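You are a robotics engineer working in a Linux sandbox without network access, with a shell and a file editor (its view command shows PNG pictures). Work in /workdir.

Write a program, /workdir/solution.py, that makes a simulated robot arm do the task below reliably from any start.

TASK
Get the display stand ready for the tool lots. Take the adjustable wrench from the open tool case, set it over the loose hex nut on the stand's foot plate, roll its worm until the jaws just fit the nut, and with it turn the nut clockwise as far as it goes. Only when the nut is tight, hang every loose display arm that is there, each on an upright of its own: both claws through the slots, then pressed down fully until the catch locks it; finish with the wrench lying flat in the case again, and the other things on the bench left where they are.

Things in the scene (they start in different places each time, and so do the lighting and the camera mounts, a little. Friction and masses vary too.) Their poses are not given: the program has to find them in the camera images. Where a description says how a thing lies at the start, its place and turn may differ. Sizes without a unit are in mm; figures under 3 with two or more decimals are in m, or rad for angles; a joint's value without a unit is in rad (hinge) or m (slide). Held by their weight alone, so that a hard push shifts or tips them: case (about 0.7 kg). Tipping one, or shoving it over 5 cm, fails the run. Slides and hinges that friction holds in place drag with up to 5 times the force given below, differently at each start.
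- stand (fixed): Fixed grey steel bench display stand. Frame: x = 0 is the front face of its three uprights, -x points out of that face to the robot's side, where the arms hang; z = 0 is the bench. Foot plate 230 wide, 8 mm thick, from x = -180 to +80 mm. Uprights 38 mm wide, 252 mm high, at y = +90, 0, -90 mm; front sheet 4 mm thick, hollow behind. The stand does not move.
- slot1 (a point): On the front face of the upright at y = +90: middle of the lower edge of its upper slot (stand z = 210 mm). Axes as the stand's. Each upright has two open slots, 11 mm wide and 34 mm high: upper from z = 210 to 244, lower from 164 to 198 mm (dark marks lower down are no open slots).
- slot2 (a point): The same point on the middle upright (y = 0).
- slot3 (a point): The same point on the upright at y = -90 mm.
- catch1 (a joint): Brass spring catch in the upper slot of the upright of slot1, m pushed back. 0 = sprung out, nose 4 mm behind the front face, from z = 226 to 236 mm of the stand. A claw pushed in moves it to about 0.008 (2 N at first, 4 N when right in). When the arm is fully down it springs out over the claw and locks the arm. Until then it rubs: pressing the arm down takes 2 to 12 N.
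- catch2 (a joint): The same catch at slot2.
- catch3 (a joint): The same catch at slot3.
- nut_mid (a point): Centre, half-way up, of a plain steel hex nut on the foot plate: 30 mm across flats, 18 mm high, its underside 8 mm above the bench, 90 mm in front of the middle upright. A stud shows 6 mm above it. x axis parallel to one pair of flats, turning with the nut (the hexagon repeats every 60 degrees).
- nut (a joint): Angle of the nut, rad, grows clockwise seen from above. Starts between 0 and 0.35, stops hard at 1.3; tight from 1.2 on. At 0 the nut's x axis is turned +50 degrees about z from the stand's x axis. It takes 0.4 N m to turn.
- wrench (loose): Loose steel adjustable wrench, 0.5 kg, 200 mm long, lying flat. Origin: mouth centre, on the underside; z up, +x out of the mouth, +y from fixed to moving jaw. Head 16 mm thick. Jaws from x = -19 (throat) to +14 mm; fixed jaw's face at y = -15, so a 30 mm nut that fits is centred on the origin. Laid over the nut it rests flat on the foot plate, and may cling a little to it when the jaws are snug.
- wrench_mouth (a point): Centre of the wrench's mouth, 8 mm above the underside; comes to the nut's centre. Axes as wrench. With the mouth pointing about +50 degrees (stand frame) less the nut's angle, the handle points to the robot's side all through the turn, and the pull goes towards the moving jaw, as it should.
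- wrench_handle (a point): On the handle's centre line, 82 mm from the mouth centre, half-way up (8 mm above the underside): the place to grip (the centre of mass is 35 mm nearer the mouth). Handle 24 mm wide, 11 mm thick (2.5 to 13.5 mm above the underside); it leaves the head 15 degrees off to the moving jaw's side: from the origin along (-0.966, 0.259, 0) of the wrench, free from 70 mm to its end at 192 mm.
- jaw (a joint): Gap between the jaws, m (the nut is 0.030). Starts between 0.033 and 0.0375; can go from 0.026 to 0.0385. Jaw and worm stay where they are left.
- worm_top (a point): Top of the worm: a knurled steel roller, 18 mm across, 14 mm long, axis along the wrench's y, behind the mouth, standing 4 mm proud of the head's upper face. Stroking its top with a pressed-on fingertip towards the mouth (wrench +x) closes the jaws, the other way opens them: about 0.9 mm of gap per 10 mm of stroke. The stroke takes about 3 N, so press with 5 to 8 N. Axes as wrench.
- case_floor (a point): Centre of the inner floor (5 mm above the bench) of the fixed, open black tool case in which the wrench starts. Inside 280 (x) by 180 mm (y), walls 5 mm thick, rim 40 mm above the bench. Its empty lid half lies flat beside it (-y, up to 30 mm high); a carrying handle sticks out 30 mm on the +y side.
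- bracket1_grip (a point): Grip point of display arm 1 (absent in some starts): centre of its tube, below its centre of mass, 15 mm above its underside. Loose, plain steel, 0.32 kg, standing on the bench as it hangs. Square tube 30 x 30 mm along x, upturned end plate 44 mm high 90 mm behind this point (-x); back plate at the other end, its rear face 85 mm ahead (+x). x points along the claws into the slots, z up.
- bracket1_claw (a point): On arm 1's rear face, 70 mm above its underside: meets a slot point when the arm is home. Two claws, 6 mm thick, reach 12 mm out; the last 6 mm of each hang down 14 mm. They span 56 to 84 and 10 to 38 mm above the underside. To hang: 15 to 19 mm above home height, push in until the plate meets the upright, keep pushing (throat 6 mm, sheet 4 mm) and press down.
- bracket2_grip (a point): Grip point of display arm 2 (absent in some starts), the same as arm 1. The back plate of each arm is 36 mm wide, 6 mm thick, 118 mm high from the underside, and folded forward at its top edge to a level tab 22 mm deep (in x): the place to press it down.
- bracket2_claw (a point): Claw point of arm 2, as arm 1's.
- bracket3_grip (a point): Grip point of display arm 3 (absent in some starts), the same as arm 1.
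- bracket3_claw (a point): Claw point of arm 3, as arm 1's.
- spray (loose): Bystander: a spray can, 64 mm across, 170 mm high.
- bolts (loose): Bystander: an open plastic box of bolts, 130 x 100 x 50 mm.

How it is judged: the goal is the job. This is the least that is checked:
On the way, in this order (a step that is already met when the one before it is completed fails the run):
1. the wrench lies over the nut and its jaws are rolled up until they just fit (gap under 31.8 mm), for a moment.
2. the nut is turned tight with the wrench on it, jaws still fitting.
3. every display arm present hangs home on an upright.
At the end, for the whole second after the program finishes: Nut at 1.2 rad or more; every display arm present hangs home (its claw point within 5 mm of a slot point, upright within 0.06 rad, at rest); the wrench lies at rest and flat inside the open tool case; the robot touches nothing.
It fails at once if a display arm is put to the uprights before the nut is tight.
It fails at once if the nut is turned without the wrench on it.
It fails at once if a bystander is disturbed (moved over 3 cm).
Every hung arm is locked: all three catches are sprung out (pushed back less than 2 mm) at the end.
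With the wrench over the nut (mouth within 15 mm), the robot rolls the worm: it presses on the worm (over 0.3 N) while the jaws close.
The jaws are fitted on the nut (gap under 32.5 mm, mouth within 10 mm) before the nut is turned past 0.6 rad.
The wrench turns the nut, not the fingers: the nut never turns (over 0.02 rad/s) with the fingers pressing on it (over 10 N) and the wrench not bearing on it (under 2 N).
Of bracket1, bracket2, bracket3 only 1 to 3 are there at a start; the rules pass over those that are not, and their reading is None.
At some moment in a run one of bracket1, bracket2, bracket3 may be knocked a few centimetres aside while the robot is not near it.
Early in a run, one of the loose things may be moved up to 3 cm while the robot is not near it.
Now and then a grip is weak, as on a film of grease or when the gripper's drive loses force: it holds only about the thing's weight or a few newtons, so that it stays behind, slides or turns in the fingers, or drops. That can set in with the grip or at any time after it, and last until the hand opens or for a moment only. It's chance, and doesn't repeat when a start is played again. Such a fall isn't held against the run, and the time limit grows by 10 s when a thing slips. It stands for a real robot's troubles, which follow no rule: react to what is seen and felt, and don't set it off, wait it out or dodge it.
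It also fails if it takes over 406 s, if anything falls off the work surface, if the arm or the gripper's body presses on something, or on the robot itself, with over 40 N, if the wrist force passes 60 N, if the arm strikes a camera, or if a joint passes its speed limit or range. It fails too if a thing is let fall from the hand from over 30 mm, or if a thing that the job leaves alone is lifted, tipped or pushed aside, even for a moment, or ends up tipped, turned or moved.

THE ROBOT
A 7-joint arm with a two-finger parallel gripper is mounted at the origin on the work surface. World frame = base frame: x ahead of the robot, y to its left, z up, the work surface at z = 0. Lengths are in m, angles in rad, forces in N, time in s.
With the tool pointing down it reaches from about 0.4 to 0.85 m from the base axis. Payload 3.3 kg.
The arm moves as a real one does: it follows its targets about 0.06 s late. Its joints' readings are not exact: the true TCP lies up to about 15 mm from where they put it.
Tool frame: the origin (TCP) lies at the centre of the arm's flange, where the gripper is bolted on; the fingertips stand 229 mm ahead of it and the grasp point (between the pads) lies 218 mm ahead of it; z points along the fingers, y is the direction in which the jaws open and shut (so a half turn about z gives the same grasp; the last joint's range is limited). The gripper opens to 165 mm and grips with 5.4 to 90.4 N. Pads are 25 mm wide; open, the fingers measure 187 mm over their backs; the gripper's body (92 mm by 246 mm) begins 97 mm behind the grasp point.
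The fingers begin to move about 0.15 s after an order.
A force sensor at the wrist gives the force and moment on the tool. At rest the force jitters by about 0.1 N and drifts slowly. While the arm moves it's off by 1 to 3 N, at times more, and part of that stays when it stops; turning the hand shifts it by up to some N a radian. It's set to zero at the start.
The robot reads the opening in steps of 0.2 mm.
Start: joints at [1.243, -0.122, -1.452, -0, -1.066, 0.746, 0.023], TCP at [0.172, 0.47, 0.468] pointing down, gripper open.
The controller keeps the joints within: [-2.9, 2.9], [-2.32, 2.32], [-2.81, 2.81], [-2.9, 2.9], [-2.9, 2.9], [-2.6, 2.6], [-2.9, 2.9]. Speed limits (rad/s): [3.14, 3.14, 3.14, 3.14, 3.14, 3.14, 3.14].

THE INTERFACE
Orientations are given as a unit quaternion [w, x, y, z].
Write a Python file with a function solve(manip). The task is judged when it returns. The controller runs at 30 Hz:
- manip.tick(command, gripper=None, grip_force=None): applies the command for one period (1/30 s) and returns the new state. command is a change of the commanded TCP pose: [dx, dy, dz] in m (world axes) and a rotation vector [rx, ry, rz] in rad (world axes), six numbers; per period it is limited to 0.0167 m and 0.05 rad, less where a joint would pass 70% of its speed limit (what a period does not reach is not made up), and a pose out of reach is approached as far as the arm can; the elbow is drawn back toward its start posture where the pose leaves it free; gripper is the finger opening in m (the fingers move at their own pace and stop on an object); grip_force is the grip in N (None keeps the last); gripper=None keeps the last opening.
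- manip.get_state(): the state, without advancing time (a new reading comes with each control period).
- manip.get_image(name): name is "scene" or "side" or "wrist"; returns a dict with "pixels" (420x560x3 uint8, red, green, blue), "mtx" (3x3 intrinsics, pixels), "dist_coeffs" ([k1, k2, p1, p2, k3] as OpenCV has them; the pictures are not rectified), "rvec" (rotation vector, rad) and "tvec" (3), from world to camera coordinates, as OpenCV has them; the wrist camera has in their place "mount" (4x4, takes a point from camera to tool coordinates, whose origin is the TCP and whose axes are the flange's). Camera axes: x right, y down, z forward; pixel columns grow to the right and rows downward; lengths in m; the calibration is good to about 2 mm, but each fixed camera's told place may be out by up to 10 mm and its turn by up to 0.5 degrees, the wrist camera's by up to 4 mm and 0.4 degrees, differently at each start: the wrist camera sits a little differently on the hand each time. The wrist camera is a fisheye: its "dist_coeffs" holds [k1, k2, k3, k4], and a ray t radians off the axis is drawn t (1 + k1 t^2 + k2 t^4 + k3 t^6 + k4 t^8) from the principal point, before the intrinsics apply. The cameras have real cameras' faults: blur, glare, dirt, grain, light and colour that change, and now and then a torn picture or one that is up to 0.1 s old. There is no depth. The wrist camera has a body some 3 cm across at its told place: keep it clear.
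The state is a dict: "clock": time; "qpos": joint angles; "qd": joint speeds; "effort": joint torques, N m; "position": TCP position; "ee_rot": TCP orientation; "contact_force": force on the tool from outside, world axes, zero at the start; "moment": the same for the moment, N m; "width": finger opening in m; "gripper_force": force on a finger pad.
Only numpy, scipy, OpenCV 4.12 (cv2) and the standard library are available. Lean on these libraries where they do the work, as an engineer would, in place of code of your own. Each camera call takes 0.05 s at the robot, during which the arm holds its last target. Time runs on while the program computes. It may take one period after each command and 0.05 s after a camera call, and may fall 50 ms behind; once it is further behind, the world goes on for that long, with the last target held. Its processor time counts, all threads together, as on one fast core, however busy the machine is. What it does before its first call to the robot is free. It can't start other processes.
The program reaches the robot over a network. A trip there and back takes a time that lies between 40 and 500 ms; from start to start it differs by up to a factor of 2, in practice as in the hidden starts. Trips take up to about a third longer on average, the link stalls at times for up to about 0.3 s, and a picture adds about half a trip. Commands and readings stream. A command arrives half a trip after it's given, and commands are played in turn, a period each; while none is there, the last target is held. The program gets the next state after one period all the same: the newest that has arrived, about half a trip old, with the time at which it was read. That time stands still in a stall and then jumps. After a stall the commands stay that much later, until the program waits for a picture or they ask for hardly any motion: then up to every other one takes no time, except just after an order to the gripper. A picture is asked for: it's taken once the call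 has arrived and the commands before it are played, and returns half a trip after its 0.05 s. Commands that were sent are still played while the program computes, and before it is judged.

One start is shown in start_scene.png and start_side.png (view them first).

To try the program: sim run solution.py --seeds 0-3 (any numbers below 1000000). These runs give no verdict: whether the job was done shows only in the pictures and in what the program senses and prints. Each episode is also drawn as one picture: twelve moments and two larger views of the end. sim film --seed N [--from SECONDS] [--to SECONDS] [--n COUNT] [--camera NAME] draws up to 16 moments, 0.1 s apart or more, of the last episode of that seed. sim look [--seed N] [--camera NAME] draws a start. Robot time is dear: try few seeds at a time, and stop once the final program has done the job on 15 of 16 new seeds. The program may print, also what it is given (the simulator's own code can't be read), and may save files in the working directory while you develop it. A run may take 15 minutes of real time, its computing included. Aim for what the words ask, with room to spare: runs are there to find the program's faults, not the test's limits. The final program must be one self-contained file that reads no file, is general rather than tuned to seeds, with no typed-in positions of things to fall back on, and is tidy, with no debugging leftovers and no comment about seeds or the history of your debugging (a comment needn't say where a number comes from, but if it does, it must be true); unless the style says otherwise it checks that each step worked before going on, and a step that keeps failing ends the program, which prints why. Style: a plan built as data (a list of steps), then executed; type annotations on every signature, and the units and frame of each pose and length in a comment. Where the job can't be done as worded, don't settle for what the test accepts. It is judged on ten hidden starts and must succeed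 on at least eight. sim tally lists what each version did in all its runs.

View /workdir/start_scene.png

View /workdir/start_side.png

```bash
cd /workdir; ls -la; sim --help; sim run --help; sim film --help; sim look --help; nproc; python3 -V; pip list 2>/dev/null
```

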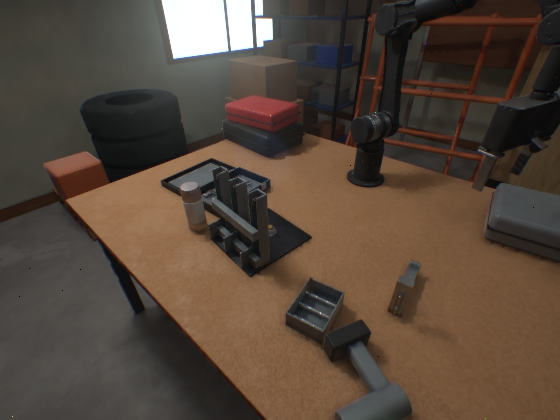

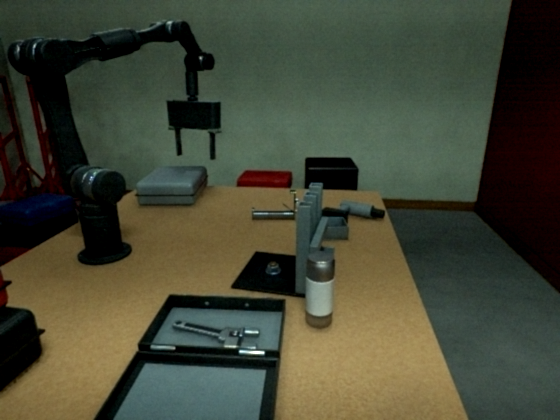

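```text
total 528
drwxr-xr-x  3 agent agent   4096 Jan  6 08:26 .
drwxr-xr-x 23 root  root    4096 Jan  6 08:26 ..
drwxr-xr-x  2 agent agent   4096 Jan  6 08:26 pics
-rw-r--r--  1 agent agent 245238 Jan  1  1970 start_scene.png
-rw-r--r--  1 agent agent 279340 Jan  1  1970 start_side.png
usage: sim [-h] {run,look,film,tally} ...

positional arguments:
  {run,look,film,tally}

options:
  -h, --help            show this help message and exit
usage: sim run [-h] [--seeds SEEDS] [--film] program

positional arguments:
  program

options:
  -h, --help     show this help message and exit
  --seeds SEEDS
  --film
usage: sim film [-h] [--seed SEED] [--from START] [--to STOP] [--n N]
                [--camera CAMERA]

options:
  -h, --help       show this help message and exit
  --seed SEED
  --from START
  --to STOP
  --n N
  --camera CAMERA
usage: sim look [-h] [--seed SEED] [--camera CAMERA]

options:
  -h, --help       show this help message and exit
  --seed SEED
  --camera CAMERA
4
Python 3.13.15
```

```bash
cd /workdir; for s in 1 2 3 4; do for c in scene side wrist; do sim look --seed $s --camera $c; done; done; ls pics; sim tally; python3 -c "import cv2,scipy,numpy;print(cv2.__version__,scipy.__version__,numpy.__version__)"; python3 -c "import matplotlib"; python3 -c "import mujoco"; which gcc
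```

```text
picture: /workdir/pics/look_1.png
picture: /workdir/pics/look_2.png
picture: /workdir/pics/look_3.png
picture: /workdir/pics/look_4.png
picture: /workdir/pics/look_5.png
picture: /workdir/pics/look_6.png
picture: /workdir/pics/look_7.png
picture: /workdir/pics/look_8.png
picture: /workdir/pics/look_9.png
picture: /workdir/pics/look_10.png
picture: /workdir/pics/look_11.png
picture: /workdir/pics/look_12.png
look_1.png
look_10.png
look_11.png
look_12.png
look_2.png
look_3.png
look_4.png
look_5.png
look_6.png
look_7.png
look_8.png
look_9.png
no runs yet
4.12.0 1.16.1 2.3.5
Traceback (most recent call last):
  File "<string>", line 1, in <module>
    import matplotlib
ModuleNotFoundError: No module named 'matplotlib'
which: no gcc in (/usr/local/sbin:/usr/local/bin:/usr/sbin:/usr/bin:/sbin:/bin)
```

```bash
cd /workdir; python3 -c "
import cv2,numpy as np
im=[cv2.imread(f'pics/look_{i}.png') for i in range(1,13)]
print([i.shape for i in im])
cv2.imwrite('m.png',np.vstack([np.hstack(im[3*k:3*k+3]) for k in range(4)]))"
```

View /workdir/m.png

```text
[(420, 560, 3), (420, 560, 3), (420, 560, 3), (420, 560, 3), (420, 560, 3), (420, 560, 3), (420, 560, 3), (420, 560, 3), (420, 560, 3), (420, 560, 3), (420, 560, 3), (420, 560, 3)]
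```

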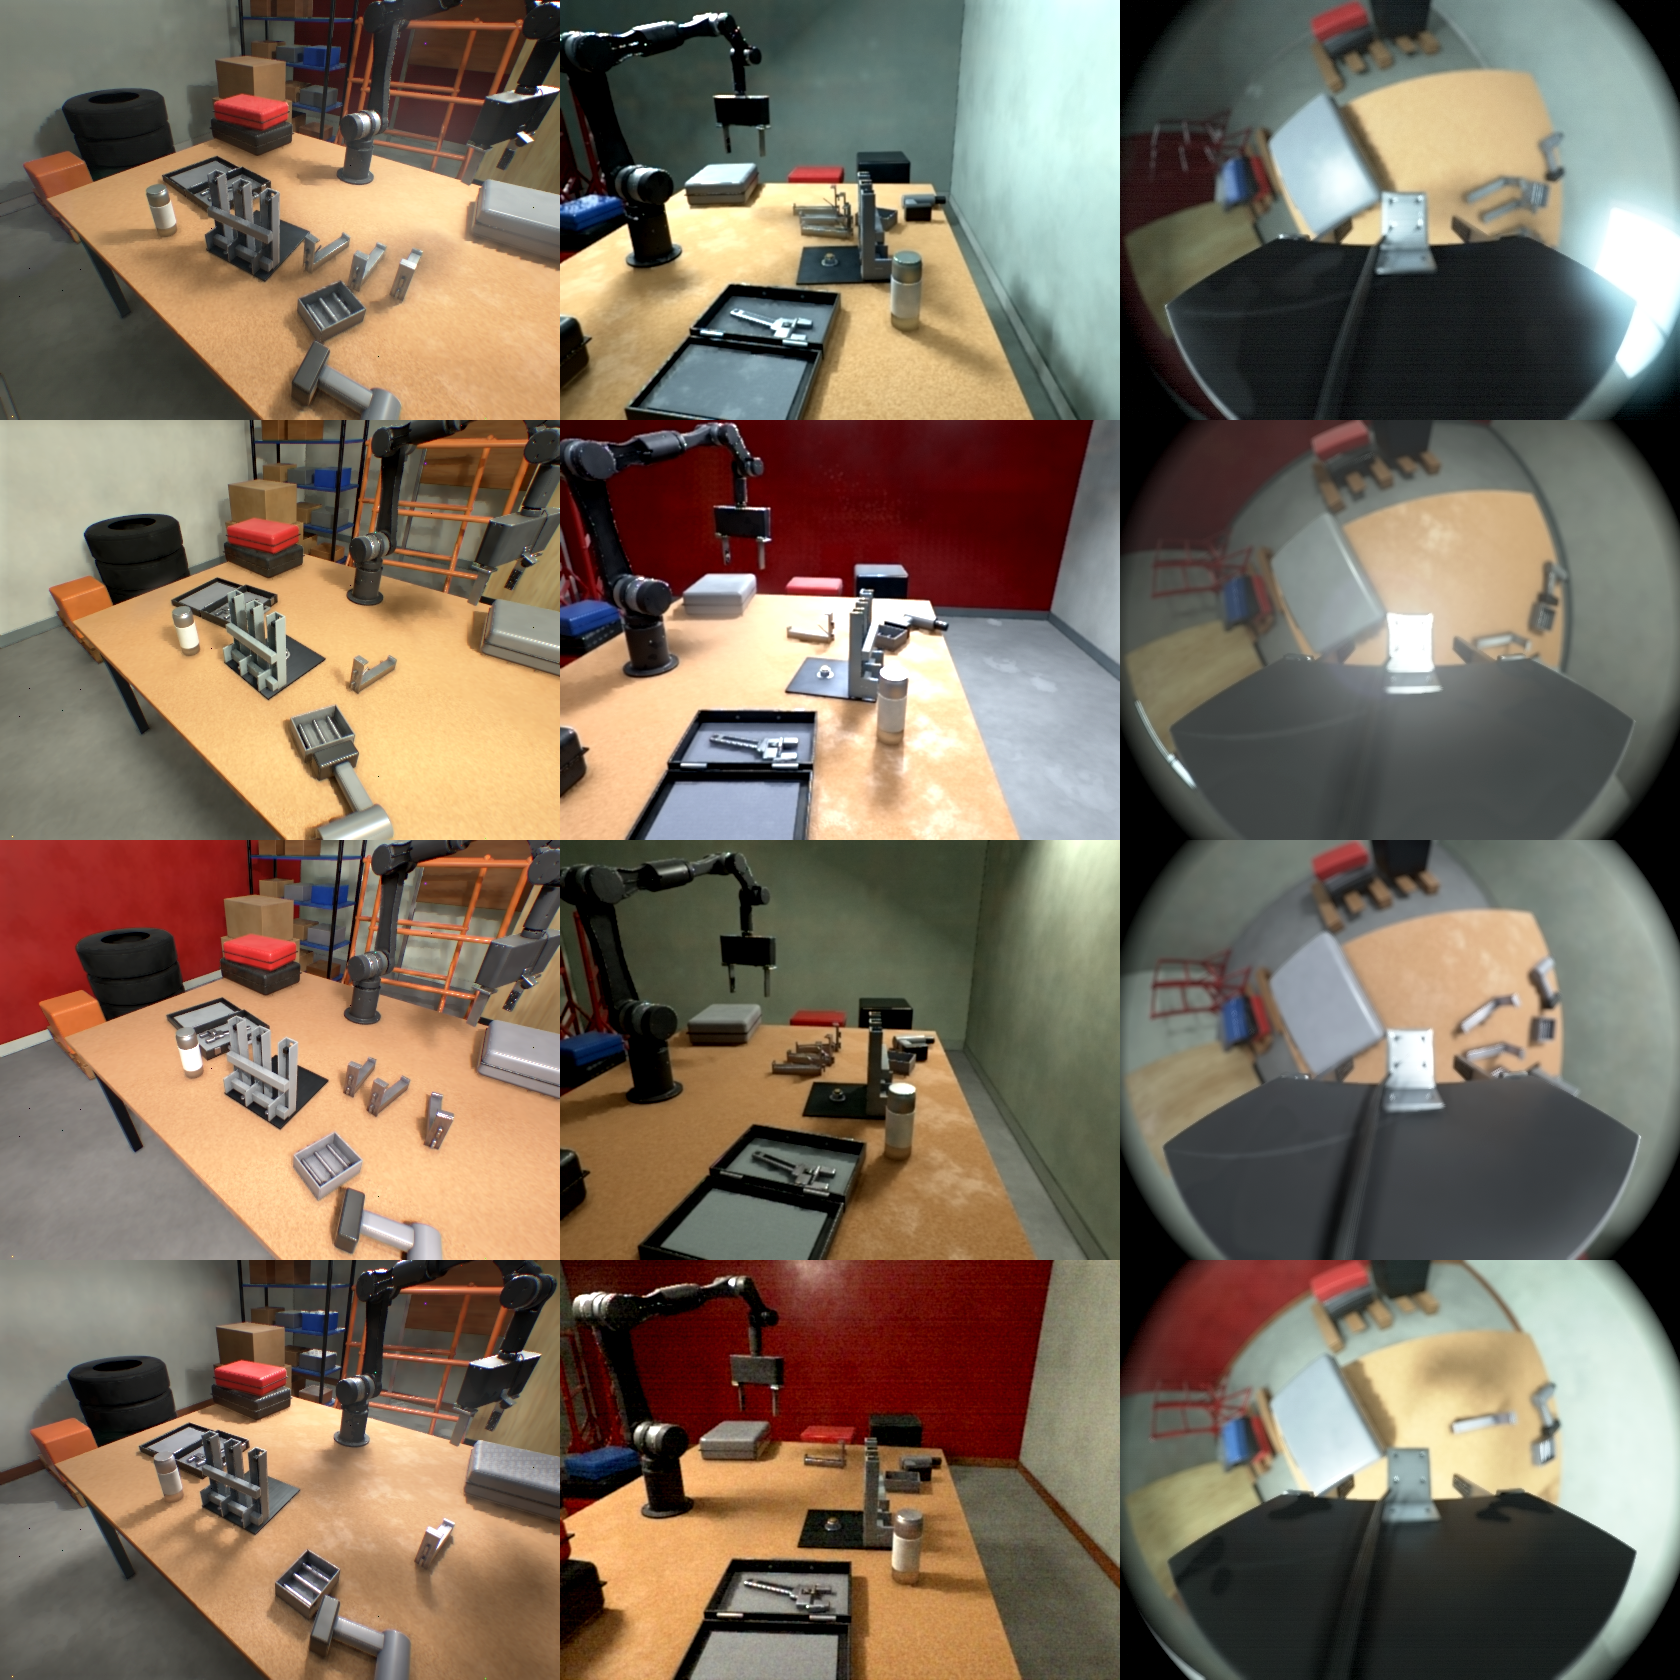

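```bash
cd /workdir; mkdir -p d; cat > p0.py <<'E'
import numpy as np, pickle
np.set_printoptions(precision=4,suppress=True)
def solve(m):
    s=m.get_state(); print(s)
    out={}
    for n in ['scene','side','wrist']:
        im=m.get_image(n); out[n]=im
        print(n,{k:v for k,v in im.items() if k!='pixels'}, m.get_state()['clock'])
    pickle.dump((s,out),open('d/p0.pkl','wb'))
    print([a for a in dir(m) if not a.startswith('_')])
E
time sim run p0.py --seeds 1; sim tally
```

```text
seed 1: ran (2.52 s)
  peaks (forces smoothed over 0.04 s; joint_speed as a share of its limit): {'wrist_N': 0.01, 'joint_speed': 0.0}
  printed:
    {'clock': 0.0, 'qpos': array([ 1.243 , -0.1201, -1.452 ,  0.0018, -1.0672,  0.7438,  0.0232]), 'qd': array([0.0006, 0.    , 0.0008, 0.0004, 0.0009, 0.0012, 0.0003]), 'effort': array([  1.741 , -22.5952,  30.8332,  -1.1053,   2.4605,   0.1595,
             0.0074]), 'position': array([0.1716, 0.4701, 0.4664]), 'ee_rot': array([-0.0011, -0.573 ,  0.8196,  0.0003]), 'contact_force': array([0., 0., 0.]), 'moment': array([ 0.005 , -0.0115,  0.0034]), 'gripper_force': 0.0, 'width': 0.16531200000000001}
    scene {'mtx': array([[288.3222,   0.    , 279.5   ],
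           [  0.    , 288.3222, 209.5   ],
           [  0.    ,   0.    ,   1.    ]]), 'dist_coeffs': array([-0.0091,  0.0116,  0.    ,  0.    ,  0.    ]), 'rvec': array([ 1.0463,  2.2528, -1.1638]), 'tvec': array([ 0.3459, -0.1645,  1.3169])} 0.2667
    side {'mtx': array([[384.58,   0.  , 279.5 ],
           [  0.  , 384.58, 209.5 ],
           [  0.  ,   0.  ,   1.  ]]), 'dist_coeffs': array([-0.05,  0.06,  0.  ,  0.  ,  0.  ]), 'rvec': array([ 1.9173,  0.0771, -0.0937]), 'tvec': array([-0.5991,  0.1439,  1.2274])} 0.6833
    wrist {'mtx': array([[133.4375,   0.    , 280.375 ],
           [  0.    , 133.175 , 207.4437],
           [  0.    ,   0.    ,   1.    ]]), 'dist_coeffs': array([ 0.1013, -0.0175,  0.    ,  0.    ]), 'mount': array([[-0.0005,  0.9774,  0.2112, -0.0701],
           [-1.    , -0.0006,  0.0004,  0.0038],
           [ 0.0005, -0.2112,  0.9774,  0.019 ],
           [ 0.    ,  0.    ,  0.    ,  1.    ]])} 1.1167
    ['MotionError', 'get_image', 'get_state', 'tick']
1 run
version 1, p0.py: 1 runs, on seeds 1; peak wrist force 0 N, highest fall 0 mm, largest shift of a thing to be left alone 0 mm
The program as it stands hasn't run.

real	0m3.594s
user	0m0.023s
sys	0m0.004s
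```

```bash
cd /workdir; cat > t.py <<'E'
import cv2,numpy as np,pickle
np.set_printoptions(precision=3,suppress=True)
s,o=pickle.load(open('d/p0.pkl','rb'))
def bp(n,u,v,z=0):
    c=o[n];R=cv2.Rodrigues(c['rvec'])[0];C=-R.T@c['tvec']
    p=cv2.undistortPoints(np.array([[[u,v]]],float),c['mtx'],c['dist_coeffs'])[0,0]
    d=R.T@np.r_[p,1];return C+d*(z-C[2])/d[2]
for n in ['scene','side']:
    c=o[n];R=cv2.Rodrigues(c['rvec'])[0];print(n,-R.T@c['tvec'])
print('nut',bp('side',270,260,.02),'wrench',bp('side',215,326,.01),'spray',bp('side',345,325))
for u,v in [(320,265),(368,275),(404,285),(330,320),(330,385)]: print(bp('scene',u,v,.0))
ims=[]
for n in ['scene','side']:
    c=o[n];X,Y=np.meshgrid(np.arange(0.1,1.1,.0015),np.arange(.8,-.7,-.0015))
    P=np.stack([X,Y,0*X+.01],-1).reshape(-1,3)
    uv=cv2.projectPoints(P,c['rvec'],c['tvec'],c['mtx'],c['dist_coeffs'])[0].reshape(*X.shape,2).astype('f')
    ims.append(cv2.remap(c['pixels'][...,::-1].copy(),uv,None,cv2.INTER_CUBIC))
cv2.imwrite('m.png',np.hstack(ims))
cv2.imwrite('m2.png',cv2.resize(o['wrist']['pixels'][...,::-1],None,fx=3,fy=3,interpolation=cv2.INTER_CUBIC))
E
python3 t.py
```

View /workdir/m.png

View /workdir/m2.png

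```text
scene [1.123 0.483 0.621]
side [ 0.721 -1.039  0.536]
nut [ 0.58  -0.049  0.02 ] wrench [ 0.494 -0.35   0.01 ] spray [ 0.781 -0.315  0.   ]
[0.584 0.193 0.   ]
[0.528 0.319 0.   ]
[0.498 0.411 0.   ]
[0.722 0.313 0.   ]
[0.848 0.391 0.   ]
```

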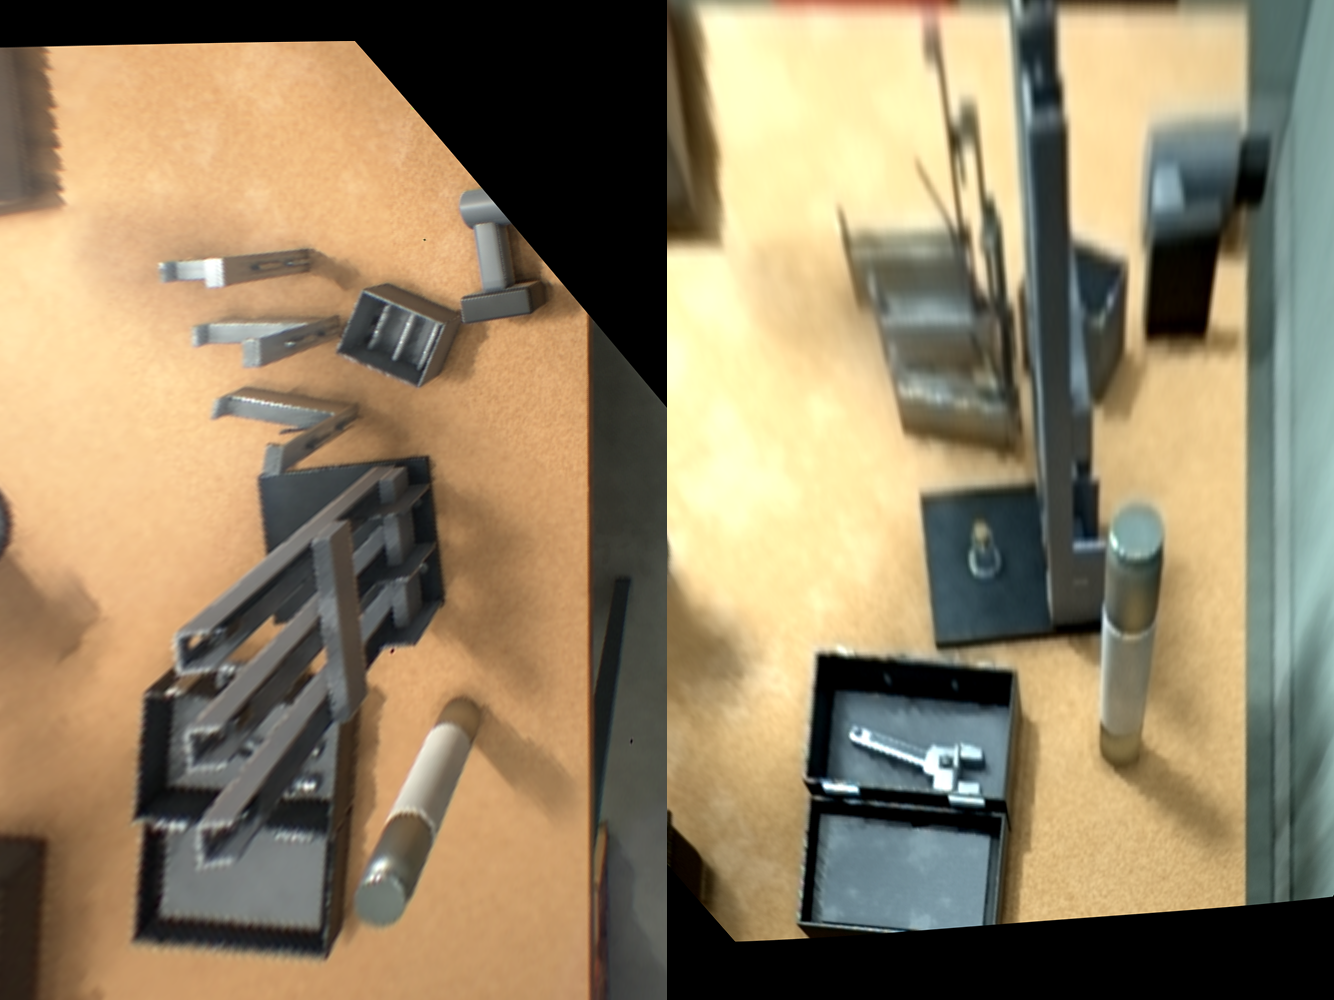

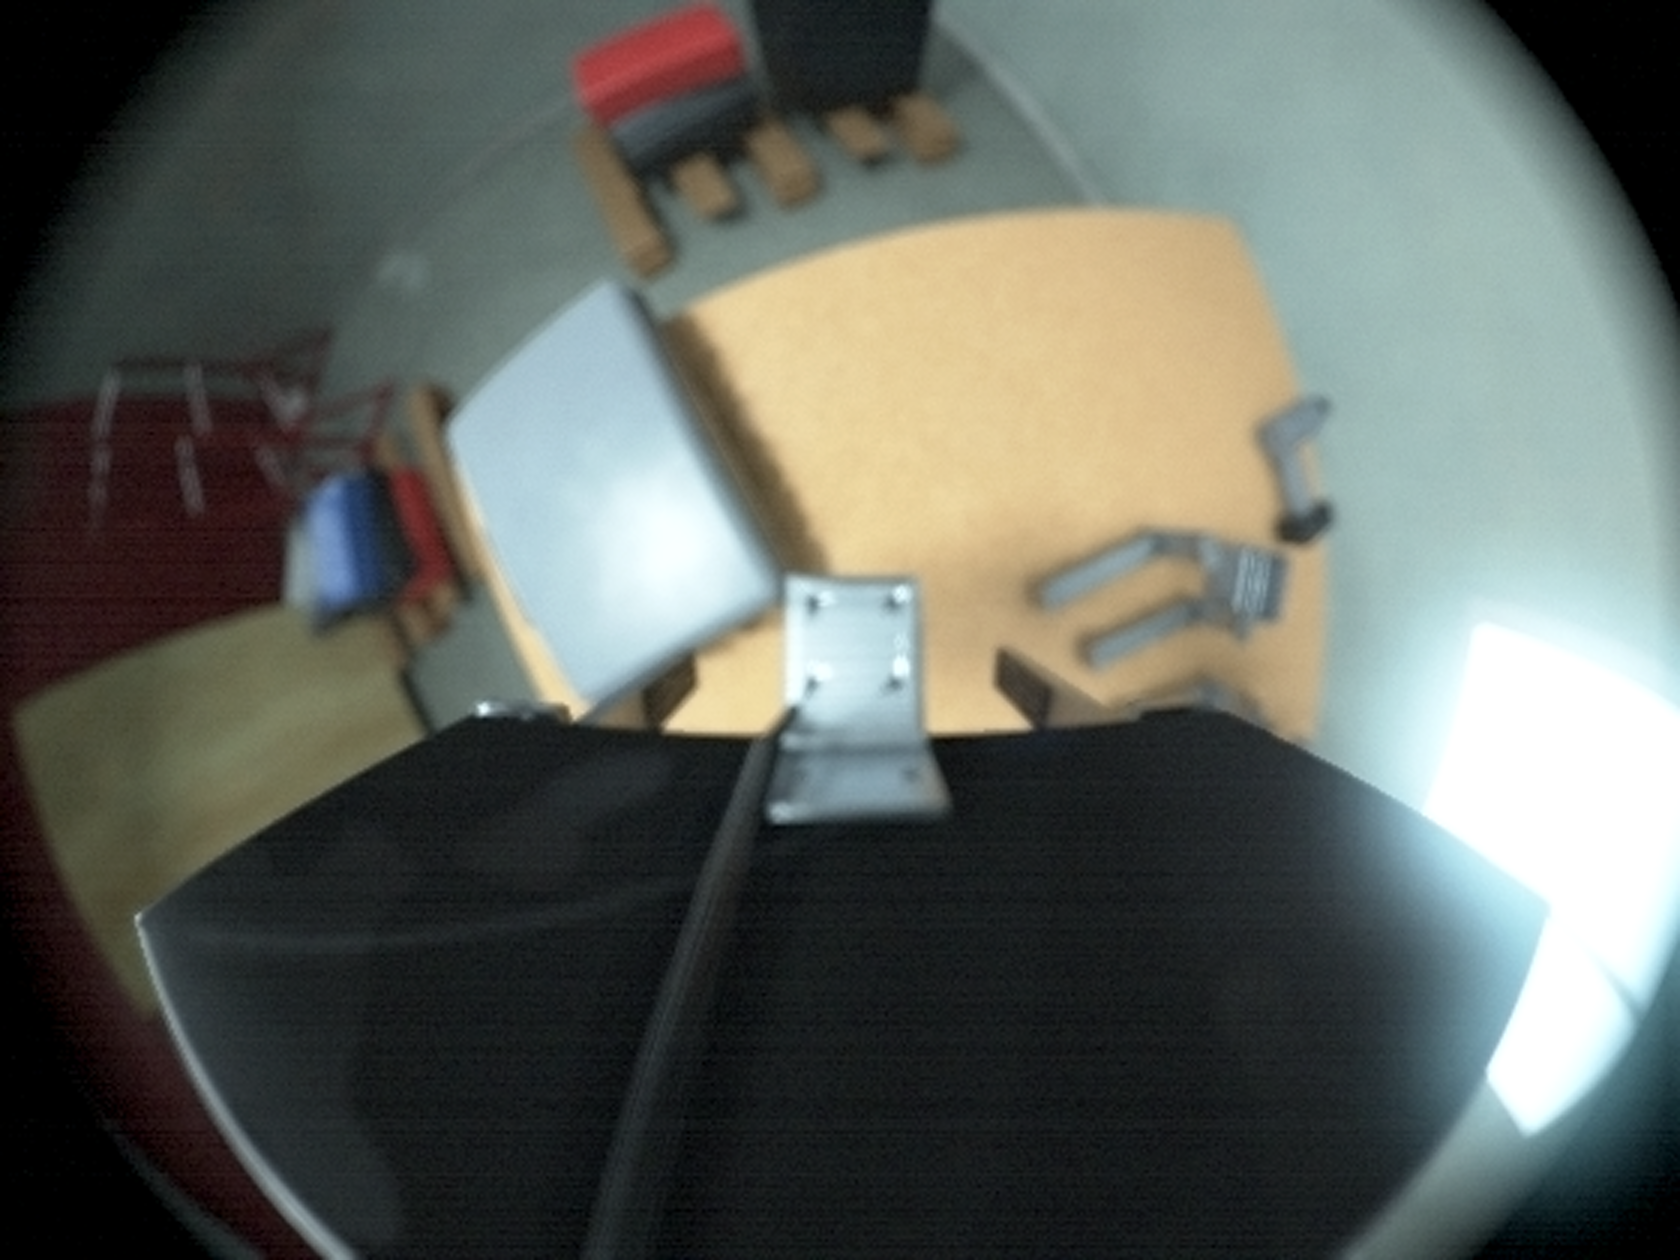

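```bash
cd /workdir; cat > p1.py <<'E'
import numpy as np, pickle
from scipy.spatial.transform import Rotation as Rot
np.set_printoptions(precision=4,suppress=True,linewidth=150)
def down(h): return Rot.from_euler('z',h)*Rot.from_matrix([[-1,0,0],[0,1,0],[0,0,-1]])
class A:
    def __init__(s,m):
        s.m=m;s.s=m.get_state();s.p=s.s['position'].copy();s.R=s.rot();s.log=[];s.ims=[]
    def rot(s): return Rot.from_quat(s.s['ee_rot'],scalar_first=True)
    def tick(s,p,R,**k):
        s.s=s.m.tick(np.r_[p-s.p,(R*s.R.inv()).as_rotvec()],**k);s.p=p.copy();s.R=R;s.log.append((s.p,s.s))
    def wait(s,t,**k):
        for i in range(int(t*30)): s.tick(s.p,s.R,**k)
    def move(s,p,R,v=.25):
        p=np.array(p,float);p0=s.p;R0=s.R;w=(R*R0.inv()).as_rotvec()
        n=int(30*max(1.5*np.linalg.norm(p-p0)/v,1.5*np.linalg.norm(w)/1.0,.4))
        for i in range(1,n+1):
            u=i/n;u=u*u*(3-2*u);s.tick(p0+u*(p-p0),Rot.from_rotvec(u*w)*R0)
    def snap(s,tag,names=('wrist',)):
        s.wait(.5)
        for n in names:
            im=s.m.get_image(n);s.tick(s.p,s.R);s.ims.append((tag,n,im,s.s))
        print(tag,round(s.s['clock'],2),(s.s['position']-s.p)*1e3,(s.rot()*s.R.inv()).as_rotvec(),s.s['contact_force'].round(1),s.s['qpos'].round(2))
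def solve(m):
    a=A(m);a.snap('start',('scene','side','wrist'));D=np.radians
    a.move([.40,.33,.52],down(0));a.snap('br_hi')
    a.move([.42,.33,.39],down(0));a.snap('br_lo')
    a.move([.50,.33,.39],down(0));a.snap('br_lo2')
    a.move([.46,.15,.52],down(0));a.snap('st_l')
    a.move([.46,-.03,.52],down(0));a.snap('st_hi',('wrist','side','scene'))
    a.move([.58,-.03,.52],down(0));a.snap('st_top')
    a.move([.49,-.04,.40],down(0));a.snap('st_mid')
    a.move([.49,-.04,.28],down(0));a.snap('st_lo',('wrist','side'))
    a.move([.49,-.08,.28],down(D(30)));a.snap('st_lo30')
    a.move([.49,-.0,.28],down(D(-30)));a.snap('st_lo-30')
    a.move([.44,-.2,.42],down(0));a.snap('case_hi0')
    a.move([.42,-.35,.42],down(0));a.snap('case_hi')
    a.move([.42,-.35,.29],down(0));a.snap('case_lo',('wrist','side'))
    a.move([.46,-.35,.29],down(0));a.snap('case_lo2')
    a.move([.5,-.30,.29],down(D(-60)));a.snap('case_lo3')
    a.move([.38,-.1,.30],down(0));a.wait(2,gripper=0.,grip_force=30);a.snap('closed')
    a.move([.38,-.1,.25],down(0));a.wait(.5);f0=a.s['contact_force'].copy();n0=len(a.log)
    for i in range(400):
        a.tick(a.p-[0,0,.005/30],a.R)
        if a.s['contact_force'][2]-f0[2]>6:break
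    a.wait(1)
    for i in range(30): a.tick(a.p+[.01/30,0,0],a.R)
    a.wait(.7)
    for i in range(40): a.tick(a.p+[0,0,.005/30],a.R)
    for p,s in a.log[n0::3][-60:]: print(round(s['clock'],2),p*1e3,s['position']*1e3,(s['contact_force']-f0).round(1))
    pickle.dump((a.ims,a.log),open('d/p1.pkl','wb'))
E
time sim run p1.py --seeds 1
```

```text
seed 1: ran (47.46 s)
  peaks (forces smoothed over 0.04 s; joint_speed as a share of its limit): {'wrist_N': 40.91, 'joint_speed': 0.37}
  printed:
    start 1.66 [-0.1023  0.0318  0.0219] [ 0.     -0.      0.0002] [ 0.1  0.  -0.1] [ 1.24 -0.12 -1.45  0.   -1.07  0.74  0.02]
    br_hi 4.39 [ 0.2471 -0.6498  1.3869] [-0.0017 -0.0015 -0.0005] [-0.7  0.6 -0.3] [ 0.71 -0.06 -1.3  -0.   -1.06  0.84  0.71]
    br_lo 6.09 [ 0.6178 -0.7888  1.1348] [-0.0019 -0.0013 -0.0018] [-0.6  0.3  0.1] [ 0.69 -0.04 -1.52 -0.   -1.    0.66  0.69]
    br_lo2 7.55 [ 0.0935 -0.5267  1.5631] [-0.0007 -0.0015  0.0004] [-0.7 -0.1  0.1] [ 0.6   0.12 -1.37 -0.   -0.94  0.71  0.6 ]
    st_l 9.81 [ 0.3127 -0.7983  1.3564] [-0.0013 -0.0027 -0.0007] [-0.4  0.   0.3] [ 0.34 -0.15 -1.37 -0.   -1.1   0.82  0.34]
    st_hi 12.7 [ 0.2196 -0.5377  1.2601] [-0.0017 -0.0014 -0.0001] [-0.2 -0.1  0.2] [-0.04 -0.2  -1.41 -0.   -1.12  0.81 -0.04]
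    st_top 14.32 [ 0.2602 -0.3256  1.0596] [-0.0015 -0.0009  0.0002] [-0.4  0.5 -0.1] [-0.03  0.09 -1.16 -0.   -1.    0.9  -0.03]
    st_mid 16.16 [ 0.5495 -0.6574  1.6638] [-0.0019 -0.0049 -0.0003] [-0.8  0.2 -0. ] [-0.06 -0.15 -1.6  -0.   -1.04  0.64 -0.06]
    st_lo 18.23 [-0.0201 -0.7054  0.7075] [-0.0016 -0.0003 -0.0005] [-0.4  0.5  0.2] [-0.06 -0.09 -1.79 -0.   -0.96  0.49 -0.06]
    st_lo30 19.94 [ 0.1918 -0.8633  1.3468] [-0.0008 -0.0021 -0.0005] [-0.1 -0.2 -0.2] [-0.14 -0.08 -1.78 -0.   -0.95  0.49 -0.66]
    st_lo-30 22.43 [ 0.207  -0.5351  1.3396] [-0.0021 -0.0004 -0.0005] [-0.3  0.2 -0. ] [ 0.02 -0.1  -1.79 -0.   -0.96  0.49  0.55]
    case_hi0 24.83 [ 0.198  -0.5925  1.1971] [-0.0017 -0.0013  0.    ] [-0.3  0.5 -0. ] [-0.4  -0.17 -1.58 -0.   -1.06  0.67 -0.4 ]
    case_hi 26.67 [0.7279 0.0582 1.0256] [-0.0007 -0.001   0.0016] [-0.2  0.2 -0.1] [-0.67 -0.01 -1.44  0.   -1.    0.71 -0.67]
    case_lo 28.78 [ 0.1626 -0.6639  1.1679] [-0.002  -0.0016 -0.0004] [ 0.2  0.2 -0.2] [-0.67  0.04 -1.64 -0.   -0.92  0.54 -0.67]
    case_lo2 30.09 [ 0.4185 -0.504   0.9022] [-0.0013 -0.0012  0.0002] [-0.4  0.2  0.1] [-0.63  0.11 -1.57 -0.   -0.89  0.56 -0.63]
    case_lo3 32.61 [ 0.1498 -0.5329  1.2561] [-0.0018  0.0011 -0.0005] [-0.7  0.5  0.2] [-0.52  0.13 -1.55 -0.   -0.89  0.57  0.53]
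    closed 37.08 [ 0.2004 -0.5848  1.2996] [-0.0017 -0.0015 -0.0003] [-0.4  0.   0.3] [-0.23 -0.37 -1.97 -0.   -1.08  0.47 -0.23]
    39.85 [ 380.     -100.      240.3333] [ 380.2106 -100.5045  243.4529] [-0.1 -0.4 -0.3]
    40.03 [ 380.     -100.      239.8333] [ 380.1941 -100.5558  242.5464] [ 0.6 -0.8 -0.4]
    40.12 [ 380.     -100.      239.3333] [ 380.1807 -100.5526  242.4157] [-0.2 -0.5  0.1]
    40.22 [ 380.     -100.      238.8333] [ 380.2105 -100.568   242.0303] [ 0.1 -0.2 -0. ]
    40.33 [ 380.     -100.      238.3333] [ 380.2042 -100.5546  241.481 ] [ 0.1 -0.4 -0.3]
    40.38 [ 380.     -100.      237.8333] [ 380.1851 -100.5487  241.1565] [-0.1 -0.4  0.2]
    40.51 [ 380.     -100.      237.3333] [ 380.1788 -100.5615  240.5093] [ 0.1 -0.3 -0.3]
    40.62 [ 380.     -100.      236.8333] [ 380.1877 -100.5815  239.9489] [ 0.5 -0.5 -0.1]
    40.73 [ 380.     -100.      236.3333] [ 380.2062 -100.552   239.4608] [ 0.2 -0.7 -0.3]
    40.83 [ 380.     -100.      235.8333] [ 380.2003 -100.5684  238.9235] [ 0.5 -0.2 -0.1]
    40.92 [ 380.     -100.      235.3333] [ 380.1903 -100.5625  238.4912] [ 0.6 -0.2  0.1]
    41.02 [ 380.     -100.      234.8333] [ 380.1932 -100.569   237.9539] [ 0.6 -0.2  0.1]
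    41.12 [ 380.     -100.      234.3333] [ 380.1936 -100.578   237.5093] [ 0.8 -0.4  0.2]
    41.22 [ 380.     -100.      233.8333] [ 380.2072 -100.5641  237.0108] [ 0.8 -0.7 -0.1]
    41.33 [ 380.     -100.      233.3333] [ 380.1906 -100.5813  236.4527] [ 0.5 -0.3  0.3]
    41.42 [ 380.     -100.      232.8333] [ 380.1951 -100.5714  235.9551] [ 0.1 -0.6  0.6]
    41.51 [ 380.     -100.      232.3333] [ 380.2037 -100.5569  235.5451] [ 0.2 -0.6  0.3]
    41.6 [ 380.     -100.      231.8333] [ 380.1933 -100.5643  235.0768] [ 0.3 -0.5  0.1]
    41.7 [ 380.     -100.      231.3333] [ 380.2302 -100.5792  234.8317] [-0.2 -0.3  3.1]
    41.8 [ 380.     -100.      230.8333] [ 380.2934 -100.5617  234.7964] [-0.2 -0.4  5.9]
    41.91 [ 380.     -100.      230.6667] [ 380.3408 -100.552   234.7323] [-0.3 -0.4  8.4]
    42.01 [ 380.     -100.      230.6667] [ 380.4067 -100.5144  234.7181] [-0.9  0.1 11.5]
    42.13 [ 380.     -100.      230.6667] [ 380.4239 -100.5086  234.6552] [-1.9  0.3 15.2]
    42.2 [ 380.     -100.      230.6667] [ 380.4518 -100.502   234.6612] [-2.2  0.4 16.9]
    42.32 [ 380.     -100.      230.6667] [ 380.4399 -100.5039  234.645 ] [-2.3  0.5 17. ]
    42.43 [ 380.     -100.      230.6667] [ 380.45   -100.5135  234.6721] [-2.3  0.4 16.9]
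    42.52 [ 380.     -100.      230.6667] [ 380.4647 -100.4953  234.6623] [-2.3  0.5 17. ]
    42.62 [ 380.     -100.      230.6667] [ 380.444  -100.4951  234.6258] [-2.3  0.5 16.9]
    42.72 [ 380.     -100.      230.6667] [ 380.429  -100.4914  234.6404] [-2.4  0.6 17.1]
    42.83 [ 380.     -100.      230.6667] [ 380.4245 -100.4811  234.6191] [-2.5  0.4 17. ]
    42.92 [ 380.6667 -100.      230.6667] [ 380.4496 -100.4968  234.6554] [-2.5  0.3 17.1]
    43.01 [ 381.6667 -100.      230.6667] [ 380.4449 -100.5002  234.6476] [-2.6  0.5 17. ]
    43.12 [ 382.6667 -100.      230.6667] [ 380.4427 -100.4918  234.6477] [-2.7  0.4 17. ]
    43.22 [ 383.6667 -100.      230.6667] [ 380.6103 -100.4905  234.5787] [-4.4  1.2 27. ]
    43.33 [ 384.6667 -100.      230.6667] [ 381.1114 -100.4821  234.5388] [-5.7  1.1 28. ]
    43.43 [ 385.6667 -100.      230.6667] [ 381.5968 -100.5711  234.545 ] [-6.7  1.1 29.3]
    43.52 [ 386.6667 -100.      230.6667] [ 382.0134 -100.6557  234.5588] [-7.5  1.4 30.4]
    43.62 [ 387.6667 -100.      230.6667] [ 382.5513 -100.7672  234.5429] [-8.4  1.7 31.7]
    43.73 [ 388.6667 -100.      230.6667] [ 383.0315 -100.8961  234.5243] [-9.6  1.7 32.8]
    43.83 [ 389.6667 -100.      230.6667] [ 383.5327 -100.9981  234.5233] [-10.3   2.1  34.2]
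    43.91 [ 390.     -100.      230.6667] [ 383.9303 -101.0988  234.5114] [-11.4   2.   35.4]
    44.01 [ 390.     -100.      230.6667] [ 384.4352 -101.2134  234.5075] [-12.6   2.4  36.9]
    44.11 [ 390.     -100.      230.6667] [ 384.9374 -101.2323  234.4766] [-13.7   2.4  38.1]
    44.23 [ 390.     -100.      230.6667] [ 385.1893 -101.2545  234.4934] [-14.5   2.3  38.4]
    44.33 [ 390.     -100.      230.6667] [ 385.24   -101.2635  234.4744] [-13.4   2.6  37. ]
    44.42 [ 390.     -100.      230.6667] [ 385.2444 -101.2577  234.4725] [-13.6   2.6  37.2]
    44.53 [ 390.     -100.      230.6667] [ 385.2362 -101.2556  234.4748] [-13.4   2.7  37.2]
    44.62 [ 390. -100.  231.] [ 385.2363 -101.2497  234.4793] [-13.4   2.4  37.2]
    44.73 [ 390.  -100.   231.5] [ 385.2563 -101.2519  234.4926] [-13.4   2.6  37.1]
    44.81 [ 390. -100.  232.] [ 385.2488 -101.2549  234.4904] [-13.3   2.7  37. ]
    44.92 [ 390.  -100.   232.5] [ 385.2454 -101.2649  234.4908] [-13.5   2.5  35.2]
    45.03 [ 390. -100.  233.] [ 385.279  -101.2747  234.5325] [-12.9   2.3  32.5]
    45.12 [ 390.  -100.   233.5] [ 385.2859 -101.2591  234.5451] [-12.5   2.3  30.6]
    45.2 [ 390. -100.  234.] [ 385.3072 -101.2622  234.5527] [-12.2   2.2  29. ]
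    45.33 [ 390.  -100.   234.5] [ 385.3207 -101.2679  234.5908] [-11.6   2.   26.1]
    45.42 [ 390. -100.  235.] [ 385.3433 -101.2726  234.602 ] [-11.1   1.8  23.9]
    45.51 [ 390.  -100.   235.5] [ 385.3421 -101.2591  234.6209] [-10.8   1.8  22.3]
    45.63 [ 390. -100.  236.] [ 385.3721 -101.2803  234.6647] [-10.2   1.5  19.6]
    45.72 [ 390.  -100.   236.5] [ 385.3791 -101.2995  234.6722] [-9.8  1.2 17.8]
    45.83 [ 390. -100.  237.] [ 385.4023 -101.2808  234.6949] [-9.3  1.1 15.3]
seed 1 drawn, picture: /workdir/pics/film_2_1.png
1 run

real	0m47.888s
user	0m0.030s
sys	0m0.000s
```

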